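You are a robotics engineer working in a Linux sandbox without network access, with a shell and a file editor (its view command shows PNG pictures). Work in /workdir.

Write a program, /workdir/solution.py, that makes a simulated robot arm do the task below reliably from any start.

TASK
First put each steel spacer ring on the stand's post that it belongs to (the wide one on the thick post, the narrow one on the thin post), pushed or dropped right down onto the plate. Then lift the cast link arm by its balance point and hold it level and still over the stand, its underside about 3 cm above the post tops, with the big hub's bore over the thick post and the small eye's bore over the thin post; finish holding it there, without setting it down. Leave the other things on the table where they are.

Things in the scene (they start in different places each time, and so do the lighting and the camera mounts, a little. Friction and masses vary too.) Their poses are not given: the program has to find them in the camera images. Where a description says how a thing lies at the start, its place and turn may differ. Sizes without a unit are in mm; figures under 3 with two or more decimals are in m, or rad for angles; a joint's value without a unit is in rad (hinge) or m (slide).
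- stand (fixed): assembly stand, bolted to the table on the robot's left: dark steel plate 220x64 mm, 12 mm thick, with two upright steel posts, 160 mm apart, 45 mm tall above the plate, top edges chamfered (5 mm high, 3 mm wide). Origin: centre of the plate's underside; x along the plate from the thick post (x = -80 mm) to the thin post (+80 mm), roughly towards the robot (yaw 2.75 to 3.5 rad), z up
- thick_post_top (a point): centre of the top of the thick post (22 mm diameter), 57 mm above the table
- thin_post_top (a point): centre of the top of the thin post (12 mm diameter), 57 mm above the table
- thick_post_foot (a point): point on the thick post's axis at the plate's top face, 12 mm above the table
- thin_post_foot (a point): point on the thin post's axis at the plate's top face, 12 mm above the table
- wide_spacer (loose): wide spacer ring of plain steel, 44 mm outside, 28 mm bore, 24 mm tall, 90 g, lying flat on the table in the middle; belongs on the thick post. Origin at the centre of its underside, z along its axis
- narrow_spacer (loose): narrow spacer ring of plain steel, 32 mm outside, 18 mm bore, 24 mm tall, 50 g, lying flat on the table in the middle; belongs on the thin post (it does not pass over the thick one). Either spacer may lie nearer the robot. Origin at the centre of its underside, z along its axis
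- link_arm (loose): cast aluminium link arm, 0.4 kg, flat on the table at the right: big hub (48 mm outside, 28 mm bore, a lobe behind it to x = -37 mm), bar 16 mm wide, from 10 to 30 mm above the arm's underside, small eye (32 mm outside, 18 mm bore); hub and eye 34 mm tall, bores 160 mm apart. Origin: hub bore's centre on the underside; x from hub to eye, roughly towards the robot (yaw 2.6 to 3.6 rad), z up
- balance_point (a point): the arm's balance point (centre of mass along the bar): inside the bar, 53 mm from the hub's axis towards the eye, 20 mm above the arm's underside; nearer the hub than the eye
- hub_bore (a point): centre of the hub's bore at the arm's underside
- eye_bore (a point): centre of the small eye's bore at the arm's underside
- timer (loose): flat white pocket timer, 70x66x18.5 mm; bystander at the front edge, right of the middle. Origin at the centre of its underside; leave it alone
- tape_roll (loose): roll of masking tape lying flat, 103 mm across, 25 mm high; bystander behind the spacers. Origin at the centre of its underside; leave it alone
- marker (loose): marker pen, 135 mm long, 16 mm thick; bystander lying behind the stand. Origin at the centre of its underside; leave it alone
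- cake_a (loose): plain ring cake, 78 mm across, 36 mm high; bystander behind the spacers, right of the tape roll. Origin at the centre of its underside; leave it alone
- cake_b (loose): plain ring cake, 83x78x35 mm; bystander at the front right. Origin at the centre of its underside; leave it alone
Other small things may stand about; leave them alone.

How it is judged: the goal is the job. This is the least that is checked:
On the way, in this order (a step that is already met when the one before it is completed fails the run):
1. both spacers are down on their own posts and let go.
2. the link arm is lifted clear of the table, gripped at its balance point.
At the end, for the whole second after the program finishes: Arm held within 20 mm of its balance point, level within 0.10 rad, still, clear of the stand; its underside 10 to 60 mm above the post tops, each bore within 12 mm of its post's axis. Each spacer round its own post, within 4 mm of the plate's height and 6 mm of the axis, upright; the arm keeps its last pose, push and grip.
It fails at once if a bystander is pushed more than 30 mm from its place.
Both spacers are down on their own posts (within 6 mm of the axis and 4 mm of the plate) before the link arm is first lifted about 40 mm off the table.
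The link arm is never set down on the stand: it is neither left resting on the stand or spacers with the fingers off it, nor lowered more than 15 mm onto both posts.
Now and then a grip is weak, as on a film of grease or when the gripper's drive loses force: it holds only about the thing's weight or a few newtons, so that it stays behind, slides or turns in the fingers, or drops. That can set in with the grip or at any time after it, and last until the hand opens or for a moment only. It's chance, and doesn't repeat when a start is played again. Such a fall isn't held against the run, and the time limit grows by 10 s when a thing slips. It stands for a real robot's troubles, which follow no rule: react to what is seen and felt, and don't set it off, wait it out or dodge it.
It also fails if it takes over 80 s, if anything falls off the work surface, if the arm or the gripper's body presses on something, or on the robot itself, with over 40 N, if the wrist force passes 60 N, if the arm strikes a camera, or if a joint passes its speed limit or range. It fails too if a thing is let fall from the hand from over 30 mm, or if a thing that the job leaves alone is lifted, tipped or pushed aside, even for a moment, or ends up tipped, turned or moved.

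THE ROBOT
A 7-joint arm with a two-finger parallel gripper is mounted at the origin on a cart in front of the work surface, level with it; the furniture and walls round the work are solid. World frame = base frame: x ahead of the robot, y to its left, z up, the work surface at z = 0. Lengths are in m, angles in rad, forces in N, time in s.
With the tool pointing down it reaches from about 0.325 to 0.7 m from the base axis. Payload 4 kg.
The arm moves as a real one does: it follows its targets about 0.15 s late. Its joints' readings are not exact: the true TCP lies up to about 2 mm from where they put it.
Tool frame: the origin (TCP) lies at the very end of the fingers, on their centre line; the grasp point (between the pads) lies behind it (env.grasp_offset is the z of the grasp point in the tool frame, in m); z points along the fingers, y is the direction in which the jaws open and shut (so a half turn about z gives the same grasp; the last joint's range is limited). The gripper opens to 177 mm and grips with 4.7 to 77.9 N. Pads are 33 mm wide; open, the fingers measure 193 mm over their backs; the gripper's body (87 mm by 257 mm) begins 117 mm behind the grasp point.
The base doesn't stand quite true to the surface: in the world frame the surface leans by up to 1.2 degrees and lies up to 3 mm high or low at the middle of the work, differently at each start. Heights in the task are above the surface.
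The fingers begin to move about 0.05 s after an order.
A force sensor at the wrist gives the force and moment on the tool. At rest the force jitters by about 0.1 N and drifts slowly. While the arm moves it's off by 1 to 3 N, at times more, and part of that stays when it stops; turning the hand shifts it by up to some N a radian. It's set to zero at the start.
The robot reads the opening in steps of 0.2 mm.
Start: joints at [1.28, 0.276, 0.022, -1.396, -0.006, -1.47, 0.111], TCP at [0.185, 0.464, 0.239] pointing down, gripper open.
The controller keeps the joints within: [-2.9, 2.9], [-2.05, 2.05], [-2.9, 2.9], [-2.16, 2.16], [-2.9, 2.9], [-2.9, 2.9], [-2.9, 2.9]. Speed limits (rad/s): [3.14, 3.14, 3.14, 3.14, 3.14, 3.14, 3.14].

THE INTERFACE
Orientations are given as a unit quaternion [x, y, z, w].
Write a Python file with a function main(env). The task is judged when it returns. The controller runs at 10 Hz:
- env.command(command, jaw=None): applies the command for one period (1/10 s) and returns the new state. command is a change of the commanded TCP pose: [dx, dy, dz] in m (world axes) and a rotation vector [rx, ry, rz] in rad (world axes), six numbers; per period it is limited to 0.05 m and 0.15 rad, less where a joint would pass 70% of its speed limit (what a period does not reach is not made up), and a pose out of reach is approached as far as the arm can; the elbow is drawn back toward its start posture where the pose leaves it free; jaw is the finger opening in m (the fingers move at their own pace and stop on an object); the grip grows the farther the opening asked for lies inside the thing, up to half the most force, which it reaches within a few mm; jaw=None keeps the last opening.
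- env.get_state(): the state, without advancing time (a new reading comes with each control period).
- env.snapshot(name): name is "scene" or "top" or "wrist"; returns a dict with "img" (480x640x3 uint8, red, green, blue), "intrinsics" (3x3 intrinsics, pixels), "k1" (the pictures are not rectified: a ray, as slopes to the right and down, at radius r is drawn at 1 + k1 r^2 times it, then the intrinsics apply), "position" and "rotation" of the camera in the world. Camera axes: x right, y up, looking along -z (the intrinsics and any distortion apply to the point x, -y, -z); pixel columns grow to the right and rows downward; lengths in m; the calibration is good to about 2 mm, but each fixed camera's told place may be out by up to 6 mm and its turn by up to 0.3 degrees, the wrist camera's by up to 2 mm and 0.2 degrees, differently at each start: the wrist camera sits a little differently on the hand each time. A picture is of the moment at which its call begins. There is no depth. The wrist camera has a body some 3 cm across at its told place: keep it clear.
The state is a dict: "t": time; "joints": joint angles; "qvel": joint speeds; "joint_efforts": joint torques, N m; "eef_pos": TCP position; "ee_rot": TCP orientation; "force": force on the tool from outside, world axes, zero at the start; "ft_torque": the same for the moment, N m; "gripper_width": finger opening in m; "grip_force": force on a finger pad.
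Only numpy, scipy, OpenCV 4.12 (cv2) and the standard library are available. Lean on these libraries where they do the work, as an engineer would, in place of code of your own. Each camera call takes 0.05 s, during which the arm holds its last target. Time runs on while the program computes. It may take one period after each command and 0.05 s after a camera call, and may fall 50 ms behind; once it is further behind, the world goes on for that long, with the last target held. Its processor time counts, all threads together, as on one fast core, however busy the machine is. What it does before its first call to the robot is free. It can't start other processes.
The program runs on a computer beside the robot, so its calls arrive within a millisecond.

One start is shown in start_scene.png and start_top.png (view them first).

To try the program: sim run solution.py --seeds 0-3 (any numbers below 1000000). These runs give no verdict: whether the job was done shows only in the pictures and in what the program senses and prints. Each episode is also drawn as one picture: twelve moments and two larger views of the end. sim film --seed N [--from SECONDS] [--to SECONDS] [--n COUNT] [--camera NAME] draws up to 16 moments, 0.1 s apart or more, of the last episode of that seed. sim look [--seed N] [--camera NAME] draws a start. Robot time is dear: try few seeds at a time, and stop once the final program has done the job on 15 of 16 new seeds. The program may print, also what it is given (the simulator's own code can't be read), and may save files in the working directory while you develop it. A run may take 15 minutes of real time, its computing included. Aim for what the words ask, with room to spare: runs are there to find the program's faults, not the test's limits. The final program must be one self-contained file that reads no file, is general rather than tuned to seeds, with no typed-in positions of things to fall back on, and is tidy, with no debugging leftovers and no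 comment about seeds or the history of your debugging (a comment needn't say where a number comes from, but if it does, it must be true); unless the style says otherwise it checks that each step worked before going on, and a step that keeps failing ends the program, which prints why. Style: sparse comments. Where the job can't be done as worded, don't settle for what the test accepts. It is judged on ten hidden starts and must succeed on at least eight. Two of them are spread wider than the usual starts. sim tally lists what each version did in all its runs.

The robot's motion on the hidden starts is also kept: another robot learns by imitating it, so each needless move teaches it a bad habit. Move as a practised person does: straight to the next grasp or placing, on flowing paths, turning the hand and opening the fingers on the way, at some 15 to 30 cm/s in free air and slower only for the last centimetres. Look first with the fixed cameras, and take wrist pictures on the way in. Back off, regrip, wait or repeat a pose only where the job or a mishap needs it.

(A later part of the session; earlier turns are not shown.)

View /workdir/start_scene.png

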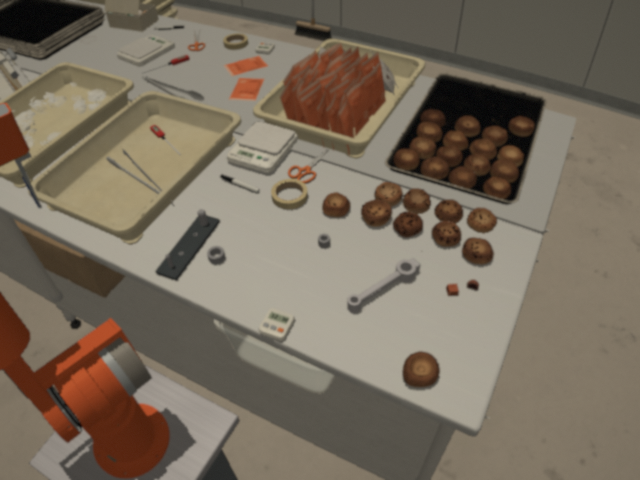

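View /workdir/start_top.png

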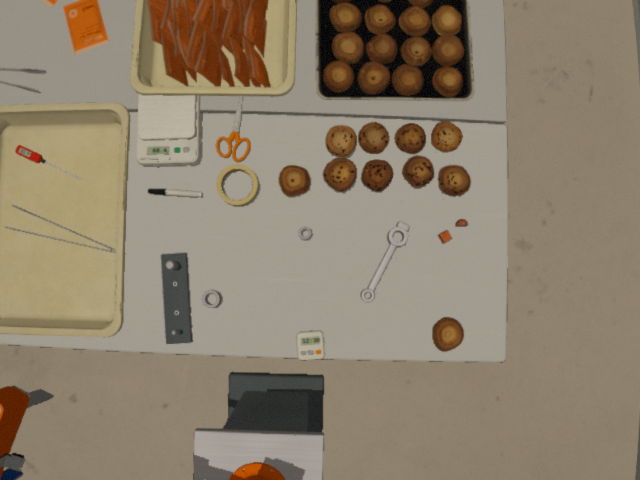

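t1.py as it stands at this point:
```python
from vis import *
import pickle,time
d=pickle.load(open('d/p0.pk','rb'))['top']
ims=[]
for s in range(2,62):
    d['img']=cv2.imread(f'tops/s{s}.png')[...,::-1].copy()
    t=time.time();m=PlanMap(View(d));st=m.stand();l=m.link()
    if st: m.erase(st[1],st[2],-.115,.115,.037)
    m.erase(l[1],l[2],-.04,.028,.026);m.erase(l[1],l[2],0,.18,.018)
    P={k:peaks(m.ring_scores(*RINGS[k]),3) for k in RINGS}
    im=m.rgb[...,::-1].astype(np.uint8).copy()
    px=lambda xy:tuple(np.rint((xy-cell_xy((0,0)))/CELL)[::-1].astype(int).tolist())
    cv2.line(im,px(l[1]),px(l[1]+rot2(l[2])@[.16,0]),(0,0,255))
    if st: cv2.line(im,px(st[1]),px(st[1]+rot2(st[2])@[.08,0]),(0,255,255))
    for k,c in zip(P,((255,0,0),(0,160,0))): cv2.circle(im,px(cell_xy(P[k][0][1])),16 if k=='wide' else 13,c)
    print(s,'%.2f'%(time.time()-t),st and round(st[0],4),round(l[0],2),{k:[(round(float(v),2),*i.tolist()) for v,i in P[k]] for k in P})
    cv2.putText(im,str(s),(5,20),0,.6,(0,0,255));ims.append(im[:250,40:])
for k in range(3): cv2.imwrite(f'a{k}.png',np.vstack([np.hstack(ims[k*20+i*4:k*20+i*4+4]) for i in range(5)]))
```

```bash
cd /workdir; cat > solution.py <<'E'
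"""Put two spacer rings on their posts, then hold the link arm level over the stand."""
import cv2
import numpy as np
from scipy.optimize import least_squares
from scipy.spatial.transform import Rotation

cv2.setNumThreads(1)

RINGS = {"wide": (0.022, 0.014), "narrow": (0.016, 0.009)}  # outer and bore radius
POSTS = {"wide": (-0.08, 0.011), "narrow": (0.08, 0.006)}  # place along the plate, radius
RING_H, PLATE_H, POST_H, LINK_H = 0.024, 0.012, 0.057, 0.034
BALANCE, BAR_WIDTH, HOVER = 0.053, 0.016, 0.03
TIP_HEIGHT = 0.008  # finger ends above the underside of a gripped part
FINGER_GAP, SQUEEZE, RING_DROP = 0.009, 0.006, 0.003
CRUISE, CREEP, ACCEL, TURN_RATE, PERIOD = 0.28, 0.07, 0.8, 1.1, 0.1
TRIES = 4

CELL = 0.002
MAP_X, MAP_Y = np.arange(0.25, 0.83, CELL), np.arange(-0.52, 0.44, CELL)
UP = np.array([0.0, 0.0, 1.0])


class Failure(Exception):
    """The job cannot go on."""


class Mishap(Exception):
    """A step went wrong and may be tried again."""


# ---------------------------------------------------------------- geometry

def rot2(a):
    return np.array([[np.cos(a), -np.sin(a)], [np.sin(a), np.cos(a)]])


def wrap(a):
    return (a + np.pi) % (2 * np.pi) - np.pi


def ease(u):
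    u = np.clip(u, 0, 1)
    return u * u * (3 - 2 * u)


class Pose:
    def __init__(self, pos, rot=np.eye(3)):
        self.pos, self.rot = np.array(pos, float), rot

    @classmethod
    def flat(cls, xy, z, yaw=0.0):
        return cls([*xy, z], cv2.Rodrigues(yaw * UP)[0])

    def __call__(self, local):
        return np.asarray(local) @ self.rot.T + self.pos

    def __mul__(self, other):
        return Pose(self(other.pos), self.rot @ other.rot)

    def __sub__(self, other):
        return np.r_[self.pos - other.pos, Rotation.from_matrix(self.rot @ other.rot.T).as_rotvec()]

    def __add__(self, d):
        d = np.asarray(d, float)
        return Pose(self.pos + d[:3], cv2.Rodrigues(d[3:])[0] @ self.rot)

    def inv(self):
        return Pose(-self.pos @ self.rot, self.rot.T)

    def raised(self, dz):
        return Pose(self.pos + dz * UP, self.rot)

    @property
    def yaw(self):
        return np.arctan2(self.rot[1, 0], self.rot[0, 0])

    @property
    def tilt(self):
        return np.arccos(min(1.0, abs(self.rot[2, 2])))


def arc(centre, r, n):
    a = np.arange(n) * 2 * np.pi / n
    normal = np.c_[np.cos(a), np.sin(a)]
    return np.asarray(centre) + r * normal, normal


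def line(a, b, n):
    d = np.subtract(b, a) / np.linalg.norm(np.subtract(b, a))
    return np.linspace(a, b, n), np.tile([d[1], -d[0]], (n, 1))


def join(*parts):
    return tuple(np.concatenate(p) for p in zip(*parts))


# ---------------------------------------------------------------- edge models
# Each gives the points and tangents of the edges seen from `eye`, in the part's frame.

BAR_SIDES = join(line((0.03, -0.008), (0.138, -0.008), 30), line((0.138, 0.008), (0.03, 0.008), 30))
PLATE_SIDES = join(line((-0.104, -0.032), (0.104, -0.032), 32), line((0.104, 0.032), (-0.104, 0.032), 32),
                   line((0.11, -0.026), (0.11, 0.026), 16), line((-0.11, 0.026), (-0.11, -0.026), 16))
LINK_PLAN = join(arc((0, 0), 0.024, 40), arc((0, 0), 0.014, 28), arc((0.16, 0), 0.016, 30),
                 arc((0.16, 0), 0.009, 18), BAR_SIDES)


def at_height(outline, z, keep=slice(None)):
    pts, normal = (a[keep] for a in outline)
    return np.c_[pts, np.full(len(pts), z)], np.c_[-normal[:, 1], normal[:, 0], np.zeros(len(pts))]


def facing(outline, eye):
    return ((eye[:2] - outline[0]) * outline[1]).sum(1) > 0


def tube_edges(x, outer_r, bore_r, height, eye):
    top, foot = height - 0.0004, 0.001
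    outer, bore = arc((x, 0), outer_r, 48), arc((x, 0), bore_r, 36)
    through = bore[0] + (eye[:2] - bore[0]) * height / max(eye[2], height)
    return join(at_height(outer, top), at_height(bore, top), at_height(outer, foot, facing(outer, eye)),
                at_height(bore, foot, np.hypot(*(through - (x, 0)).T) < bore_r))


def ring_edges(name):
    return lambda eye: tube_edges(0, *RINGS[name], RING_H, eye)


def stand_edges(eye):
    near, bevel = facing(PLATE_SIDES, eye), 0.0017
    return join(at_height(PLATE_SIDES, bevel, near), at_height(PLATE_SIDES, PLATE_H - bevel, ~near),
                *(at_height(arc((x, 0), r - 0.003, 24), POST_H) for x, r in POSTS.values()))


def link_edges(eye):
    return join(tube_edges(0, 0.024, 0.014, LINK_H, eye), tube_edges(0.16, 0.016, 0.009, LINK_H, eye),
                at_height(BAR_SIDES, 0.029))


# ---------------------------------------------------------------- pictures

def sample(image, uv):
    return cv2.remap(image, uv.astype(np.float32), None, cv2.INTER_LINEAR)


def camera_pose(shot):
    return Pose(shot["position"], Rotation.from_quat(shot["rotation"]).as_matrix() * [1, -1, -1])


class View:
    def __init__(self, shot):
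        self.img, self.K, self.k1 = shot["img"], np.asarray(shot["intrinsics"]), shot["k1"]
        self.camera = camera_pose(shot)
        self.free = np.ones(self.img.shape[:2], np.uint8)

    def project(self, points):
        c = (points - self.camera.pos) @ self.camera.rot
        s = c[..., :2] / np.maximum(c[..., 2:], 1e-3)
        r2 = np.minimum((s * s).sum(-1, keepdims=True), 1.5)
        return s * (1 + self.k1 * r2) * self.K.diagonal()[:2] + self.K[:2, 2]


class WristView(View):
    def __init__(self, shot, hand, opening):
        super().__init__(shot)
        self.hand = hand
        grey = cv2.GaussianBlur(cv2.cvtColor(self.img, cv2.COLOR_RGB2GRAY).astype(np.float32), (0, 0), 0.7) / 140
        self.grad = cv2.merge([cv2.Sobel(grey, -1, *d, scale=1 / 8) for d in ((1, 0), (0, 1))])
        self.free[350:] = 0  # the gripper's body
        for side in (-1, 1):
            self.hide(hand([(x, side * (opening / 2 + y), z) for x in (-0.019, 0.019)
                            for y, z in ((-0.002, -0.002), (0.009, -0.002), (-0.002, 0.125), (0.024, 0.125))]))

    def hide(self, points):
        cv2.fillConvexPoly(self.free, cv2.convexHull(self.project(points).astype(np.int32)), 0)

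    def outline(self, edges, pose):
        pts, along = edges(pose.inv()(self.camera.pos))
        uv = self.project(pose(pts))
        d = self.project(pose(pts + 1e-4 * along)) - uv
        return pts, uv, np.c_[d[:, 1], -d[:, 0]] / np.maximum(np.hypot(*d.T), 1e-9)[:, None]

    def visible(self, edges, pose):
        return sample(self.free, self.outline(edges, pose)[1][None]).mean()

    def support(self, uv, normal):
        """How well the picture's edges run along each row of outline points, up to 1."""
        g, free = sample(self.grad, uv), sample(self.free, uv)
        across, power = (g * normal).sum(-1) ** 2, (g * g).sum(-1)
        agree = free * (2 * across - power) / (power + 0.015 ** 2)
        return agree.sum(-1) / np.maximum(free.sum(-1), 0.4 * free.shape[-1])

    def search(self, edges, pose, reach):
        _, uv, normal = self.outline(edges, pose)
        r = 2 * int(reach * self.K[0, 0] / np.linalg.norm(pose.pos - self.camera.pos) / 2)
        shifts = np.mgrid[-r:r + 1:2, -r:r + 1:2].reshape(2, -1).T
        shift = shifts[self.support(uv[::2] + shifts[:, None], normal[::2]).argmax()]
        slope = (self.project(pose.pos + 1e-3 * np.eye(3)[:2]) - self.project(pose.pos)).T / 1e-3
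        return pose + [*np.linalg.lstsq(slope, shift)[0], 0, 0, 0, 0]

    def snap(self, edges, pose, pixels):
        """Pair the model's edge points with the picture's edges close by."""
        pts, uv, normal = self.outline(edges, pose)
        steps = np.arange(-pixels, pixels + 0.1, 0.5)
        probe = uv[:, None] + steps[:, None] * normal[:, None]
        g = sample(self.grad, probe)
        across = np.abs((g * normal[:, None]).sum(-1))
        peak = np.zeros_like(across, bool)
        peak[:, 1:-1] = (across[:, 1:-1] >= across[:, :-2]) & (across[:, 1:-1] > across[:, 2:])
        peak &= (across > 0.01) & (across > 0.85 * np.linalg.norm(g, axis=-1))
        k = (peak * np.sqrt(across) * np.exp(-(steps / pixels) ** 2)).argmax(1)
        ok = np.flatnonzero(peak.any(1) & sample(self.free, probe).all(1))
        a, b, c = (across[ok, k[ok] + i] for i in (-1, 0, 1))
        offset = steps[k[ok]] + 0.25 * (a - c) / (a - 2 * b + c)
        return self, pts[ok], uv[ok] + offset[:, None] * normal[ok], normal[ok]

    def fit(self, edges, guess, sigma, reach):
        """The part's pose near `guess`, the support for it and the edge pairs behind it."""
        pose = prior = self.search(edges, guess, reach)
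        for pixels in (5, 3, 2):
            sight = self.snap(edges, pose, pixels)
            if len(sight[1]) < 20:
                return guess, 0.0, sight
            pose = solve([sight], prior, sigma, pose, 0.25 * pixels)
        _, uv, normal = self.outline(edges, pose)
        return pose, float(self.support(uv[None], normal)[0]), sight


def solve(sights, prior, sigma, start, noise=0.5):
    sigma = np.asarray(sigma)

    def misses(d):
        pose = prior + (d - 10) * sigma
        r = np.concatenate([((view.project(pose(pts)) - uv) * normal).sum(1) for view, pts, uv, normal in sights])
        return np.r_[0.5 * np.sign(r) * np.sqrt(np.log1p((r / noise) ** 2)), d - 10]

    # The unknowns are shifted away from zero because MINPACK's steps scale with them.
    found = least_squares(misses, (start - prior) / sigma + 10, method="lm", x_scale=1.0, ftol=3e-3, max_nfev=35)
    return prior + (found.x - 10) * sigma


class Part:
    """A thing at rest, located by triangulating its edges in wrist pictures."""

    def __init__(self, name, edges, guess, lean=0.01):
        self.name, self.edges = name, edges
        self.reset(guess, lean)

    def reset(self, guess, lean=0.01):
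        self.guess = self.pose = guess
        self.sigma = [0.02, 0.02, 0.003, lean, lean, 0.04]
        self.sights = []

    def see(self, view):
        settled = len(self.sights) >= 3
        if view.visible(self.edges, self.pose) < (0.35 if settled else 0.5):
            return False
        pose, support, sight = view.fit(self.edges, self.pose, self.sigma, 0.005 if settled else 0.02)
        if support < 0.5:
            return False
        self.sights = self.sights[:2] + self.sights[2:][-3:] + [sight]
        pose = solve(self.sights, self.guess, self.sigma, pose)
        # The newest picture shares the arm's present errors, so it has the last word sideways.
        self.pose = solve([sight], pose, [5e-4, 5e-4, 1e-5, 1e-4, 1e-4, 2e-3], pose)
        return True


def cell_xy(ij):
    return np.array([MAP_X[0], MAP_Y[0]]) + CELL * np.asarray(ij, float)


def xy_cell(xy):
    return (np.asarray(xy) - cell_xy((0, 0))) / CELL


def peaks(score, n):
    ij = np.argwhere((score >= cv2.dilate(score, np.ones((15, 15)))) & (score > 0.12))
    return ij[np.argsort(-score[ij[:, 0], ij[:, 1]])[:n]]


def box(pose, x0, x1, half_width):
    return pose([(x0, -half_width, 0), (x1, -half_width, 0), (x1, half_width, 0), (x0, half_width, 0)])[:, :2]


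def footprint(name, pose, margin=0.0):
    if name == "stand":
        return [box(pose, -0.11 - margin, 0.11 + margin, 0.032 + margin)]
    if name == "link":
        return [box(pose, x0 - margin, x1 + margin, w + margin)
                for x0, x1, w in ((-0.037, 0.024, 0.024), (0, 0.16, 0.008), (0.144, 0.176, 0.016))]
    return [arc(pose.pos[:2], RINGS[name][0] + margin, 16)[0]]


def paint(image, polygons, value):
    for polygon in polygons:
        cv2.fillConvexPoly(image, np.rint(xy_cell(polygon))[:, ::-1].astype(np.int32), value)


class PlanMap:
    """A picture laid flat on a level plane, for finding parts anywhere on the table."""

    def __init__(self, view, z):
        x, y = np.meshgrid(MAP_X, MAP_Y, indexing="ij")
        uv = view.project(np.dstack([x, y, np.full_like(x, z)])).astype(np.float32)
        rgb = cv2.remap(view.img, uv, None, cv2.INTER_CUBIC, borderMode=cv2.BORDER_REPLICATE).astype(np.float32)
        seen = cv2.erode(sample(view.free, uv), np.ones((3, 3))) > 0
        middle = (seen & (abs(x - 0.55) < 0.15) & (abs(y) < 0.35))[::4, ::4]
        table = np.median(rgb[::4, ::4][middle], axis=0) if middle.any() else np.float32(128)
        red, green, blue = cv2.split(cv2.GaussianBlur(rgb / table, (0, 0), 0.7))
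        self.grey = (red + green + blue) / 3
        tint = np.maximum.reduce([red, green, blue]) - np.minimum.reduce([red, green, blue])
        self.coloured = cv2.morphologyEx(np.uint8(tint > 0.22 * self.grey + 0.02), cv2.MORPH_OPEN, np.ones((3, 3)))
        gx, gy = (cv2.Sobel(self.grey, -1, *d, scale=1 / 8) for d in ((0, 1), (1, 0)))
        self.power = gx * gx + gy * gy
        # Edge directions as doubled angles, so that light-on-dark and dark-on-light count alike.
        field = cv2.merge([gx * gx - gy * gy, 2 * gx * gy]) / (self.power + 0.012 ** 2)[..., None]
        field[(cv2.dilate(self.coloured, np.ones((5, 5))) > 0) | ~seen] = 0
        self.field = cv2.GaussianBlur(field, (0, 0), 0.6)

    def erase(self, name, pose):
        paint(self.field, footprint(name, pose, 0.003), (0, 0))

    def agreement(self, outline, ij, yaws):
        pts, normal = outline
        cells = np.einsum("ija,pj->api", rot2(yaws), pts) / CELL + ij
        twice = 2 * (np.arctan2(normal[:, 1], normal[:, 0]) + yaws[:, None])
        got = sample(self.field, cells[..., ::-1])
        return got[..., 0] * np.cos(twice) + got[..., 1] * np.sin(twice)

    def circles(self, outer_r, bore_r, n):
        pts, normal = join(arc((0, 0), outer_r, 90), arc((0, 0), bore_r, 60))
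        kernel = np.zeros((29, 29, 2), np.float32)
        np.add.at(kernel, tuple(np.rint(pts.T / CELL).astype(int) + 14),
                  np.c_[normal[:, 0] ** 2 - normal[:, 1] ** 2, 2 * normal.prod(1)] / len(pts))
        return peaks(sum(cv2.filter2D(self.field[..., c], -1, kernel[..., c]) for c in (0, 1)), n)

    def rings(self, name, n=6):
        """Likely centres with scores, best first; a ring must show round edges on every side."""
        outline = join(*(arc((0, 0), r, 48) for r in RINGS[name]))
        found = []
        for ij in self.circles(*RINGS[name], n):
            sectors = self.agreement(outline, ij, np.zeros(1)).reshape(2, 8, 6).mean(2)
            found.append((np.sort(sectors)[:, :6].mean(), cell_xy(ij)))
        return sorted(found, key=lambda f: -f[0])

    def link(self):
        best = (0.0, None, None)
        yaws = np.radians(np.arange(0, 360, 2.0))
        for ij in self.circles(0.024, 0.014, 12):
            near = yaws[self.agreement(LINK_PLAN, ij, yaws).mean(1).argmax()] + np.radians(np.arange(-3, 3.1, 0.75))
            for d in np.ndindex(3, 3):
                score = self.agreement(LINK_PLAN, ij + d - 1, near).mean(1)
                if score.max() > best[0]:
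                    best = score.max(), cell_xy(ij + d - 1), near[score.argmax()]
        return best

    def stand(self):
        best, least = None, 0.03
        for level in (0.4, 0.5, 0.6, 0.7, 0.8):
            dark = cv2.morphologyEx(np.uint8(self.grey < level), cv2.MORPH_CLOSE, np.ones((3, 3)))
            dark = cv2.morphologyEx(dark, cv2.MORPH_OPEN, np.ones((9, 9)))
            for contour in cv2.findContours(dark, cv2.RETR_LIST, cv2.CHAIN_APPROX_SIMPLE)[0]:
                (j, i), (w, h), degrees = cv2.minAreaRect(contour)
                yaw = np.pi + wrap(2 * (np.pi / 2 * (w > h) - np.radians(degrees))) / 2
                miss = abs((max(w, h) + 1) * CELL - 0.22) + abs((min(w, h) + 1) * CELL - 0.064)
                if miss < least and cell_xy((i, j))[0] > 0.36:
                    best, least = Pose.flat(cell_xy((i, j)), 0, yaw), miss
        return best

    def clutter(self):
        """1 where something stands, less where there is only an edge, which may be a shadow's."""
        solid = (self.coloured > 0) | (self.grey > 1.12) | (self.grey < 0.35)
        return np.maximum(solid, 0.15 * (self.power > 0.02 ** 2)).astype(np.float32)


# ---------------------------------------------------------------- motion

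def arch(start, end, top, rise, fall):
    """A path over height `top` with round corners, upright for the first `rise` and the last `fall`."""
    top = max(top, end[2] + fall)
    span = end[:2] - start[:2]
    corner = np.r_[span * min(0.5, 0.07 / max(np.linalg.norm(span), 1e-6)), 0]
    a, b = np.r_[start[:2], max(top, start[2] + rise)], np.r_[end[:2], top]
    u = np.linspace(0, 1, 30)[:, None]
    bends = [(1 - u) ** 2 * p + 2 * u * (1 - u) * q + u ** 2 * r
             for p, q, r in ((start + rise * UP, a, a + corner), (b - corner, b, end + fall * UP))]
    if start[2] > top:
        bends[0] = [start + rise * UP]
    return np.vstack([start, *bends, end])


def schedule(points, turn, creep):
    """Where to be each period along a path: within speed and acceleration, slow over the last `creep`."""
    along = np.r_[0, np.cumsum(np.linalg.norm(np.diff(points, axis=0), axis=1) + 1e-7)]
    s = np.linspace(0, along[-1], 200)
    ds = s[1]
    path = np.column_stack([np.interp(s, along, c) for c in points.T])
    sideways = np.r_[0, np.cumsum(np.hypot(*np.diff(path[:, :2], axis=0).T))]
    done = ease(sideways / sideways[-1] if sideways[-1] > 0.02 else s / s[-1])
    bend = np.linalg.norm(np.gradient(np.gradient(path, ds, axis=0), ds, axis=0), axis=1)
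    speed = np.minimum.reduce([np.where(s > s[-1] - creep, CREEP, CRUISE),
                               np.maximum(np.sqrt(ACCEL / (bend + 1e-6)), CREEP),
                               TURN_RATE / (turn * np.gradient(done, ds) + 1e-6)])
    speed[[0, -1]] = 0
    speed = np.sqrt((speed ** 2 + 2 * ACCEL * abs(s[:, None] - s)).min(1))
    t = np.r_[0, np.cumsum(2 * ds / (speed[1:] + speed[:-1]))]
    ticks = np.linspace(0, t[-1], int(np.ceil(t[-1] / PERIOD)) + 1)[1:]
    return np.column_stack([np.interp(ticks, t, c) for c in (*path.T, done, s[-1] - s)])


class Robot:
    """The hand's frame is the tool's, turned over so that z points up when the fingers point down."""

    def __init__(self, env):
        self.env = env
        self.read(env.get_state())
        self.sent = self.hand
        self.targets = [self.hand] * 4
        self.trim = np.zeros(6)
        self.jaw = None
        self.mount = None

    def read(self, state):
        self.state = state
        self.hand = Pose(state["eef_pos"], Rotation.from_quat(state["ee_rot"]).as_matrix() * [1, -1, -1])
        self.opening = state["gripper_width"]

    @property
    def target(self):
        return self.targets[-1]

    def step(self, target=None):
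        target = target or self.target
        d = (target + self.trim) - self.sent
        for part, limit in ((d[:3], 0.045), (d[3:], 0.14)):
            part *= min(1, limit / max(np.linalg.norm(part), 1e-9))
        self.sent = self.sent + d
        self.read(self.env.command(d, self.jaw))
        self.targets = self.targets[1:] + [target]
        # Trim out the standing error along whichever axes are at rest.
        resting = np.abs([t - target for t in self.targets]).max(0) < np.repeat([0.0012, 0.004], 3)
        self.trim += 0.3 * resting * np.clip(self.targets[-2] - self.hand, -0.005, 0.005)
        self.trim = np.clip(self.trim, -0.02, 0.02)

    def picture(self):
        shot = self.env.snapshot("wrist")
        if self.mount is None:
            self.mount = camera_pose(shot).inv() * self.hand
        return WristView(shot, camera_pose(shot) * self.mount, self.opening)

    def travel(self, goal, top=0.0, rise=0.0, fall=0.0, creep=0.0):
        """Flow to `goal()`, which may shift on the way; yields the path length left after each period."""
        start, end = self.target, goal()
        turn = (end - start)[3:]
        points = arch(start.pos, end.pos, top, rise, fall) if top or rise or fall else np.array([start.pos, end.pos])
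        shift = np.zeros(6)
        for *pos, done, left in schedule(points, np.linalg.norm(turn), creep):
            shift += 0.6 * ((goal() - end) - shift)
            self.step(Pose(pos, start.rot) + np.r_[0, 0, 0, done * turn] + done * shift)
            yield left

    def settle(self, goal, within):
        for _ in range(8):
            if np.linalg.norm(goal().pos - self.hand.pos) < within:
                return
            self.step(goal())
            yield 0.0
        if np.linalg.norm(goal().pos - self.hand.pos) > 3 * within:
            raise Mishap("the hand did not get to its place")

    def go(self, pose, **shape):
        for _ in self.travel(lambda: pose, **shape):
            pass

    def halt(self):
        """Brake in two periods instead of at once."""
        for share in (0.5, 0.3):
            self.step(self.target + share * (self.target - self.targets[-2]))

    def grip(self, width):
        self.jaw = width - SQUEEZE
        for _ in range(8):
            before = self.opening
            self.step()
            if self.state["grip_force"] > 1 and abs(self.opening - before) < 0.001:
                break
            if self.state["grip_force"] > 20 and abs(self.opening - width) < 0.002:
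                break
        if abs(self.opening - width) > 0.003:
            raise Mishap(f"the fingers closed to {1000 * self.opening:.0f} mm")

    def release(self, opening):
        wanted = min(opening - 0.001, self.opening + 0.006)
        self.jaw = opening
        for _ in range(6):
            self.step()
            if self.opening > wanted:
                return
        raise Failure("the fingers do not open")


# ---------------------------------------------------------------- the job

class Job:
    def __init__(self, env):
        self.robot = Robot(env)
        self.survey(View(env.snapshot("top")))
        self.robot.picture()
        self.held = None

    def survey(self, view):
        plan = PlanMap(view, 0.026)
        self.clutter = plan.clutter()
        stand = plan.stand()
        if stand is None:
            raise Failure("the stand is not to be seen")
        plan.erase("stand", stand)
        score, xy, yaw = plan.link()
        if score < 0.3:
            raise Failure("the link arm is not to be seen")
        link = Pose.flat(xy, 0, yaw)
        plan.erase("link", link)
        narrows = plan.rings("narrow")
        pairs = [(a + b, p, q) for a, p in plan.rings("wide") for b, q in narrows if np.linalg.norm(p - q) > 0.035]
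        if not pairs:
            raise Failure("the spacers are not to be seen")
        centres = max(pairs, key=lambda pair: pair[0])[1:]
        eye = view.camera.pos  # the plate's top lies below the map's plane
        stand.pos[:2] += (stand.pos - eye)[:2] * (0.026 - PLATE_H) / eye[2]
        self.stand, self.link = Part("stand", stand_edges, stand), Part("link", link_edges, link)
        self.rings = [Part(name, ring_edges(name), Pose.flat(xy, 0)) for name, xy in zip(RINGS, centres)]
        for part in (self.link, *self.rings):
            paint(self.clutter, footprint(part.name, part.pose, 0.006), 0)

    def seat(self, ring):
        return self.stand.pose([POSTS[ring.name][0], 0, PLATE_H])

    def ring_order(self):
        def length(order):
            stops = [self.robot.hand.pos, *(p for r in order for p in (r.pose.pos, self.seat(r))), self.link.pose.pos]
            return np.linalg.norm(np.diff(stops, axis=0), axis=1).sum()
        return min(self.rings, self.rings[::-1], key=length)

    def jaw_yaw(self, ring):
        """The hand's turn that leaves the fingers room beside the ring and is closest to the work's."""
        clutter = self.clutter.copy()
        for part in (self.stand, self.link, *self.rings):
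            if part is not ring:
                paint(clutter, footprint(part.name, part.guess), 1)
        inner = RINGS[ring.name][0] + 0.004
        x, y = np.meshgrid(np.linspace(-0.024, 0.024, 17), inner + np.linspace(0, 0.024, 9))
        fingers = np.vstack([np.c_[x.ravel(), side * y.ravel()] for side in (-1, 1)])
        yaws = np.linspace(-1.5, 1.5, 31)
        cells = xy_cell(np.einsum("ija,pj->api", rot2(yaws), fingers) + ring.guess.pos[:2])
        crowding = sample(clutter, cells[..., ::-1]).mean(1)
        usual = wrap(self.link.pose.yaw + np.pi) / 2 + np.clip(self.robot.hand.yaw, -0.5, 0.5) / 2
        return yaws[(crowding + 0.012 * (yaws - np.clip(usual, -0.6, 0.6)) ** 2).argmin()]

    def watch(self, motion, look, stop=0.0, every=4):
        """Run a motion, passing wrist pictures to `look` until `stop` is left; yields as the motion does."""
        view = None
        for n, left in enumerate(motion):
            if view:
                look(view)
            yield left
            view = self.robot.picture() if n % every == every - 1 and left > stop else None

    def pick(self, part, grasp, width, check=None):
        robot = self.robot
        robot.jaw = robot.jaw if robot.hand.pos[2] < 0.06 else width + 2 * FINGER_GAP
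        sighted = False

        def look(view):
            nonlocal sighted
            sighted |= part.see(view) and np.linalg.norm((view.hand.pos - grasp().pos)[:2]) < 0.12
            if len(self.stand.sights) < 3:
                self.stand.see(view)

        rise = np.clip(0.065 - robot.target.pos[2], 0, None)
        for left in self.watch(robot.travel(grasp, 0.105, rise, 0.04, 0.012), look, 0.04):
            if robot.hand.pos[2] > 0.06:
                robot.jaw = width + 2 * FINGER_GAP
            if left < 0.055 and not sighted:
                raise Mishap("it is not where it was expected")
        for _ in robot.settle(grasp, 0.003):
            pass
        robot.grip(width)
        self.held = robot.hand.inv() * part.pose

    def check_grip(self, width):
        if self.robot.opening < width - 0.003:
            raise Mishap("it slipped out of the fingers")

    def place_ring(self, ring):
        robot, width = self.robot, 2 * RINGS[ring.name][0]
        yaw = self.jaw_yaw(ring)
        self.pick(ring, lambda: Pose.flat(ring.pose.pos[:2], ring.pose.pos[2] + TIP_HEIGHT, yaw), width)
        self.held = Pose(self.held.pos)

        def goal():
            return Pose.flat(self.seat(ring)[:2], self.seat(ring)[2] + RING_DROP, yaw) * self.held.inv()

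        def look(view):
            pose, support, _ = view.fit(ring.edges, view.hand * self.held, [0.004, 0.004, 1e-4, 1e-3, 1e-3, 1e-3], 0.004)
            if support > 0.4:
                self.held = Pose((view.hand.inv() * pose).pos)
            view.hide(pose(ring.edges(UP)[0] * 1.1))
            self.stand.see(view)

        for left in self.watch(robot.travel(goal, goal().pos[2] + 0.075, 0.015, 0.052, 0.055), look, 0.06):
            self.check_grip(width)
        for _ in robot.settle(goal, 0.003):
            pass
        robot.release(width + 0.012)
        ring.reset(Pose(self.seat(ring)))

    def hold_link(self):
        robot, link = self.robot, self.link
        grasp = Pose.flat((BALANCE, 0), TIP_HEIGHT, np.pi)
        self.pick(link, lambda: Pose.flat(link.pose.pos[:2], link.pose.pos[2], link.pose.yaw) * grasp, BAR_WIDTH)

        def goal():
            stand = self.stand.pose
            return Pose.flat(stand([-0.08, 0, POST_H])[:2], stand.pos[2] + POST_H + HOVER, stand.yaw) * self.held.inv()

        def look(view):
            pose, support, _ = view.fit(link.edges, view.hand * self.held, [0.004, 0.004, 1e-4, 1e-3, 1e-3, 0.02], 0.004)
            if support > 0.4:
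                self.held = view.hand.inv() * pose

        for left in self.watch(robot.travel(goal, goal().pos[2], 0.02, 0, 0.01), look, 0.02):
            self.check_grip(BAR_WIDTH)
        for _ in robot.settle(goal, 0.002):
            pass
        for _ in range(3):
            robot.step()

    def run(self):
        for ring in self.ring_order():
            self.place_ring(ring)
        self.hold_link()


def main(env):
    try:
        Job(env).run()
    except (Failure, Mishap) as why:
        print("Stopped:", why)
E
cat > t1.py <<'E'
from solution import *
import pickle,time,glob
np.set_printoptions(precision=1,suppress=True,linewidth=200)
d=pickle.load(open('d/p0.pk','rb'))['top']
ims=[];marg=[]
for s in range(2,62):
    d['img']=cv2.imread(f'tops/s{s}.png')[...,::-1].copy()
    j=Job.__new__(Job);t=time.time();j.survey(View(d));t=time.time()-t
    m=PlanMap(View(d),.026);m.erase('stand',j.stand.pose);m.erase('link',j.link.pose)
    pr=sorted([(a+b,p,q) for a,p in m.rings('wide') for b,q in m.rings('narrow') if np.linalg.norm(p-q)>.035],key=lambda x:-x[0])
    marg.append((round(float(pr[0][0]-pr[1][0]),2),s,round(float(pr[0][0]),2)))
    im=cv2.cvtColor(np.clip(m.grey*150,0,255).astype(np.uint8),cv2.COLOR_GRAY2BGR);im[...,0]=np.maximum(im[...,0],j.clutter*255)
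    class R: hand=Pose.flat((0,0),0,0)
    j.robot=R
    for p,c in zip((j.stand,j.link,*j.rings),((0,255,255),(0,0,255),(255,0,0),(0,160,0))):
        F=footprint(p.name,p.pose,.003)
        if p.name in RINGS:
            y=j.jaw_yaw(p);F+=[box(Pose.flat(p.pose.pos[:2],0,y),-.0165,.0165,RINGS[p.name][0]+.017)]
        cv2.polylines(im,[np.rint(xy_cell(f))[:,::-1].astype(np.int32) for f in F],True,c)
    cv2.putText(im,str(s),(45,60),0,.6,(0,0,255));ims.append(im[40:270,40:440])
print(t,sorted(marg)[:12])
for k in range(2): cv2.imwrite(f'a{k}.png',np.vstack([np.hstack(ims[k*30+i*5:k*30+i*5+5]) for i in range(6)]))
for k in (1,2):
    d=pickle.load(open(f'd/p{k}.pk','rb'));j=Job.__new__(Job);j.survey(View(d['top']))
    V=[WristView(w,Pose(s['eef_pos'],Rotation.from_quat(s['ee_rot']).as_matrix()*[1,-1,-1]),s['gripper_width']) for w,s in d['shots']]
    for p in (j.stand,j.link,*j.rings):
        print(p.name,p.pose.pos*1e3)
        for i,v in enumerate(V):
            if i in (5,9,11,12,16,21): continue
            t=time.time();ok=p.see(v);t=time.time()-t
            if ok: q,sc,_=v.fit(p.edges,p.pose,[.01,.01,.01,.01,.01,.01],.004);print('  ',i,p.pose.pos*1e3,'%.1f %.3f'%(np.degrees(p.pose.yaw),t),'single z %.1f %.2f'%(q.pos[2]*1e3,sc))
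E
python3 t1.py
```

View /workdir/a0.png

View /workdir/a1.png

```text
0.10947036743164062 [(0.0, 41, 0.95), (0.0, 49, 1.18), (0.0, 61, 0.97), (0.01, 3, 0.98), (0.01, 8, 0.88), (0.01, 9, 1.15), (0.01, 39, 1.04), (0.01, 47, 1.09), (0.02, 12, 0.95), (0.02, 24, 1.0), (0.02, 54, 1.0), (0.03, 5, 1.11)]
stand [504.7 185.5   0. ]
   1 [503.4 184.   -3.6] 165.0 0.016 single z -4.9 0.98
   2 [504.2 184.8  -2.1] 165.3 0.017 single z -1.8 0.86
   3 [504.9 184.9  -1.8] 165.3 0.029 single z -1.1 0.98
   4 [505.3 184.8  -1.6] 165.2 0.026 single z -0.0 0.98
   6 [505.5 184.7  -1.5] 165.2 0.021 single z -0.7 0.99
   7 [505.5 184.7  -1.5] 165.2 0.022 single z -1.2 0.99
   8 [505.7 184.7  -1.6] 165.3 0.023 single z -2.7 0.98
   10 [505.8 184.7  -1.7] 165.3 0.018 single z -2.8 0.98
   13 [505.4 184.9  -1.7] 165.3 0.019 single z -3.6 0.97
link [ 638. -208.    0.]
   13 [ 642.4 -216.5    0.9] 163.5 0.018 single z 1.1 0.82
   19 [ 642.8 -218.4   -0.2] 162.6 0.029 single z 1.4 0.76
   20 [ 642.6 -218.4   -0.6] 162.6 0.038 single z -3.0 0.73
wide [524.  74.   0.]
   2 [523.2  79.1  -0.2] -0.0 0.013 single z 0.2 0.77
   3 [524.2  77.3  -2.8] 0.0 0.017 single z -0.7 0.75
   4 [524.1  77.3  -2.7] 0.0 0.017 single z -2.1 0.78
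   6 [524.   77.3  -2.7] 0.0 0.017 single z -3.5 0.77
   7 [524.   77.7  -2.4] 0.0 0.019 single z -3.6 0.85
   8 [524.   78.2  -1.9] 0.1 0.021 single z -2.2 0.82
   10 [524.   78.3  -1.4] 0.0 0.016 single z -1.3 0.83
   13 [523.9  78.8  -1.3] -0.0 0.019 single z -4.4 0.84
narrow [ 688. -112.    0.]
   8 [ 696.6 -121.4    0.9] -0.0 0.012 single z 1.4 0.90
   13 [ 695.8 -119.9    2.8] -0.0 0.016 single z -0.5 0.86
   14 [ 695.6 -117.7    5.3] -0.1 0.020 single z 2.1 0.76
   15 [ 695.2 -118.1    5.6] -0.2 0.016 single z 1.3 0.86
   17 [ 695.3 -118.1    5.6] -0.3 0.016 single z 1.9 0.85
   18 [ 696.2 -117.8    5.6] 0.1 0.022 single z 14.4 0.84
   19 [ 696.  -118.5    5.5] -0.3 0.020 single z 0.9 0.85
   20 [ 696.2 -118.6    5.3] -0.1 0.023 single z 0.0 0.85
stand [525.3 177.3   0. ]
   1 [527.7 179.1   3.1] 173.8 0.030 single z 4.4 0.80
   2 [527.  181.2   6.3] 173.7 0.026 single z 7.3 0.89
   3 [527.2 181.2   6.5] 173.7 0.036 single z 7.0 0.98
   4 [527.5 181.1   6.5] 173.7 0.030 single z 8.1 0.98
   6 [527.5 181.1   6.4] 173.7 0.028 single z 6.4 0.99
   7 [527.6 181.1   6.5] 173.7 0.033 single z 6.2 0.99
   8 [527.7 181.4   6.9] 173.7 0.037 single z 5.5 0.88
   10 [527.8 181.3   7.1] 173.7 0.029 single z 6.0 0.90
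   13 [527.7 181.3   7. ] 173.7 0.029 single z 5.5 0.89
   14 [527.7 181.1   7. ] 173.6 0.031 single z 7.5 0.92
   15 [527.6 181.2   6.9] 173.6 0.030 single z 5.3 0.98
   17 [527.7 181.2   6.9] 173.6 0.024 single z 6.8 0.95
   18 [527.8 181.4   7. ] 173.6 0.025 single z 7.1 0.94
link [ 604. -162.    0.]
   7 [ 611.  -160.8    3.9] 155.2 0.027 single z 4.4 0.79
   8 [ 611.2 -160.5    4.1] 155.0 0.033 single z 1.7 0.68
   10 [ 611.2 -160.8    3.8] 154.9 0.036 single z 1.9 0.71
   13 [ 611.2 -160.7    3.7] 154.9 0.030 single z 0.9 0.70
   14 [ 611.1 -160.2    4.3] 155.1 0.032 single z 4.8 0.76
   15 [ 611.3 -159.8    4.8] 155.2 0.023 single z 5.7 0.75
   17 [ 611.5 -159.7    5.1] 155.2 0.021 single z 6.0 0.71
   18 [ 611.3 -160.1    4.9] 155.2 0.025 single z 5.7 0.64
   19 [ 610.8 -160.1    4.9] 155.3 0.025 single z 7.4 0.72
   20 [ 610.9 -160.     4.9] 155.3 0.026 single z 0.7 0.72
wide [532.  -4.   0.]
   3 [538.8  -4.8   0.5] 0.0 0.012 single z 0.8 0.86
   4 [538.2  -2.5   3.5] 0.1 0.018 single z 1.2 0.87
   6 [538.   -2.2   3.8] 0.2 0.025 single z 1.9 0.85
   7 [538.1  -1.4   4.9] 0.4 0.015 single z 2.4 0.90
   8 [538.2  -0.9   5.5] 0.5 0.016 single z 3.8 0.84
   10 [538.2  -0.9   5.7] 1.2 0.016 single z 4.0 0.84
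   13 [538.5  -1.1   5.6] 2.5 0.019 single z 5.1 0.82
   14 [539.1  -0.9   5.8] 1.9 0.023 single z 3.2 0.82
   15 [539.2  -0.9   5.9] -2.8 0.021 single z 2.9 0.83
   17 [539.2  -0.8   5.8] -2.8 0.021 single z 3.9 0.85
   18 [538.8  -1.    6. ] -2.8 0.025 single z 5.5 0.82
   19 [538.6  -0.6   6.4] -1.5 0.019 single z 1.9 0.85
   20 [538.5  -0.6   6.5] -0.3 0.019 single z 1.1 0.83
narrow [420.  46.   0.]
   2 [417.9  47.5  -0.5] 0.0 0.011 single z -0.7 0.93
   14 [418.   53.9   7.4] 0.1 0.015 single z 2.5 0.85
   15 [418.   53.8   7.4] 0.1 0.015 single z 5.0 0.82
   17 [418.1  54.1   7.4] 0.1 0.015 single z 1.5 0.79
```

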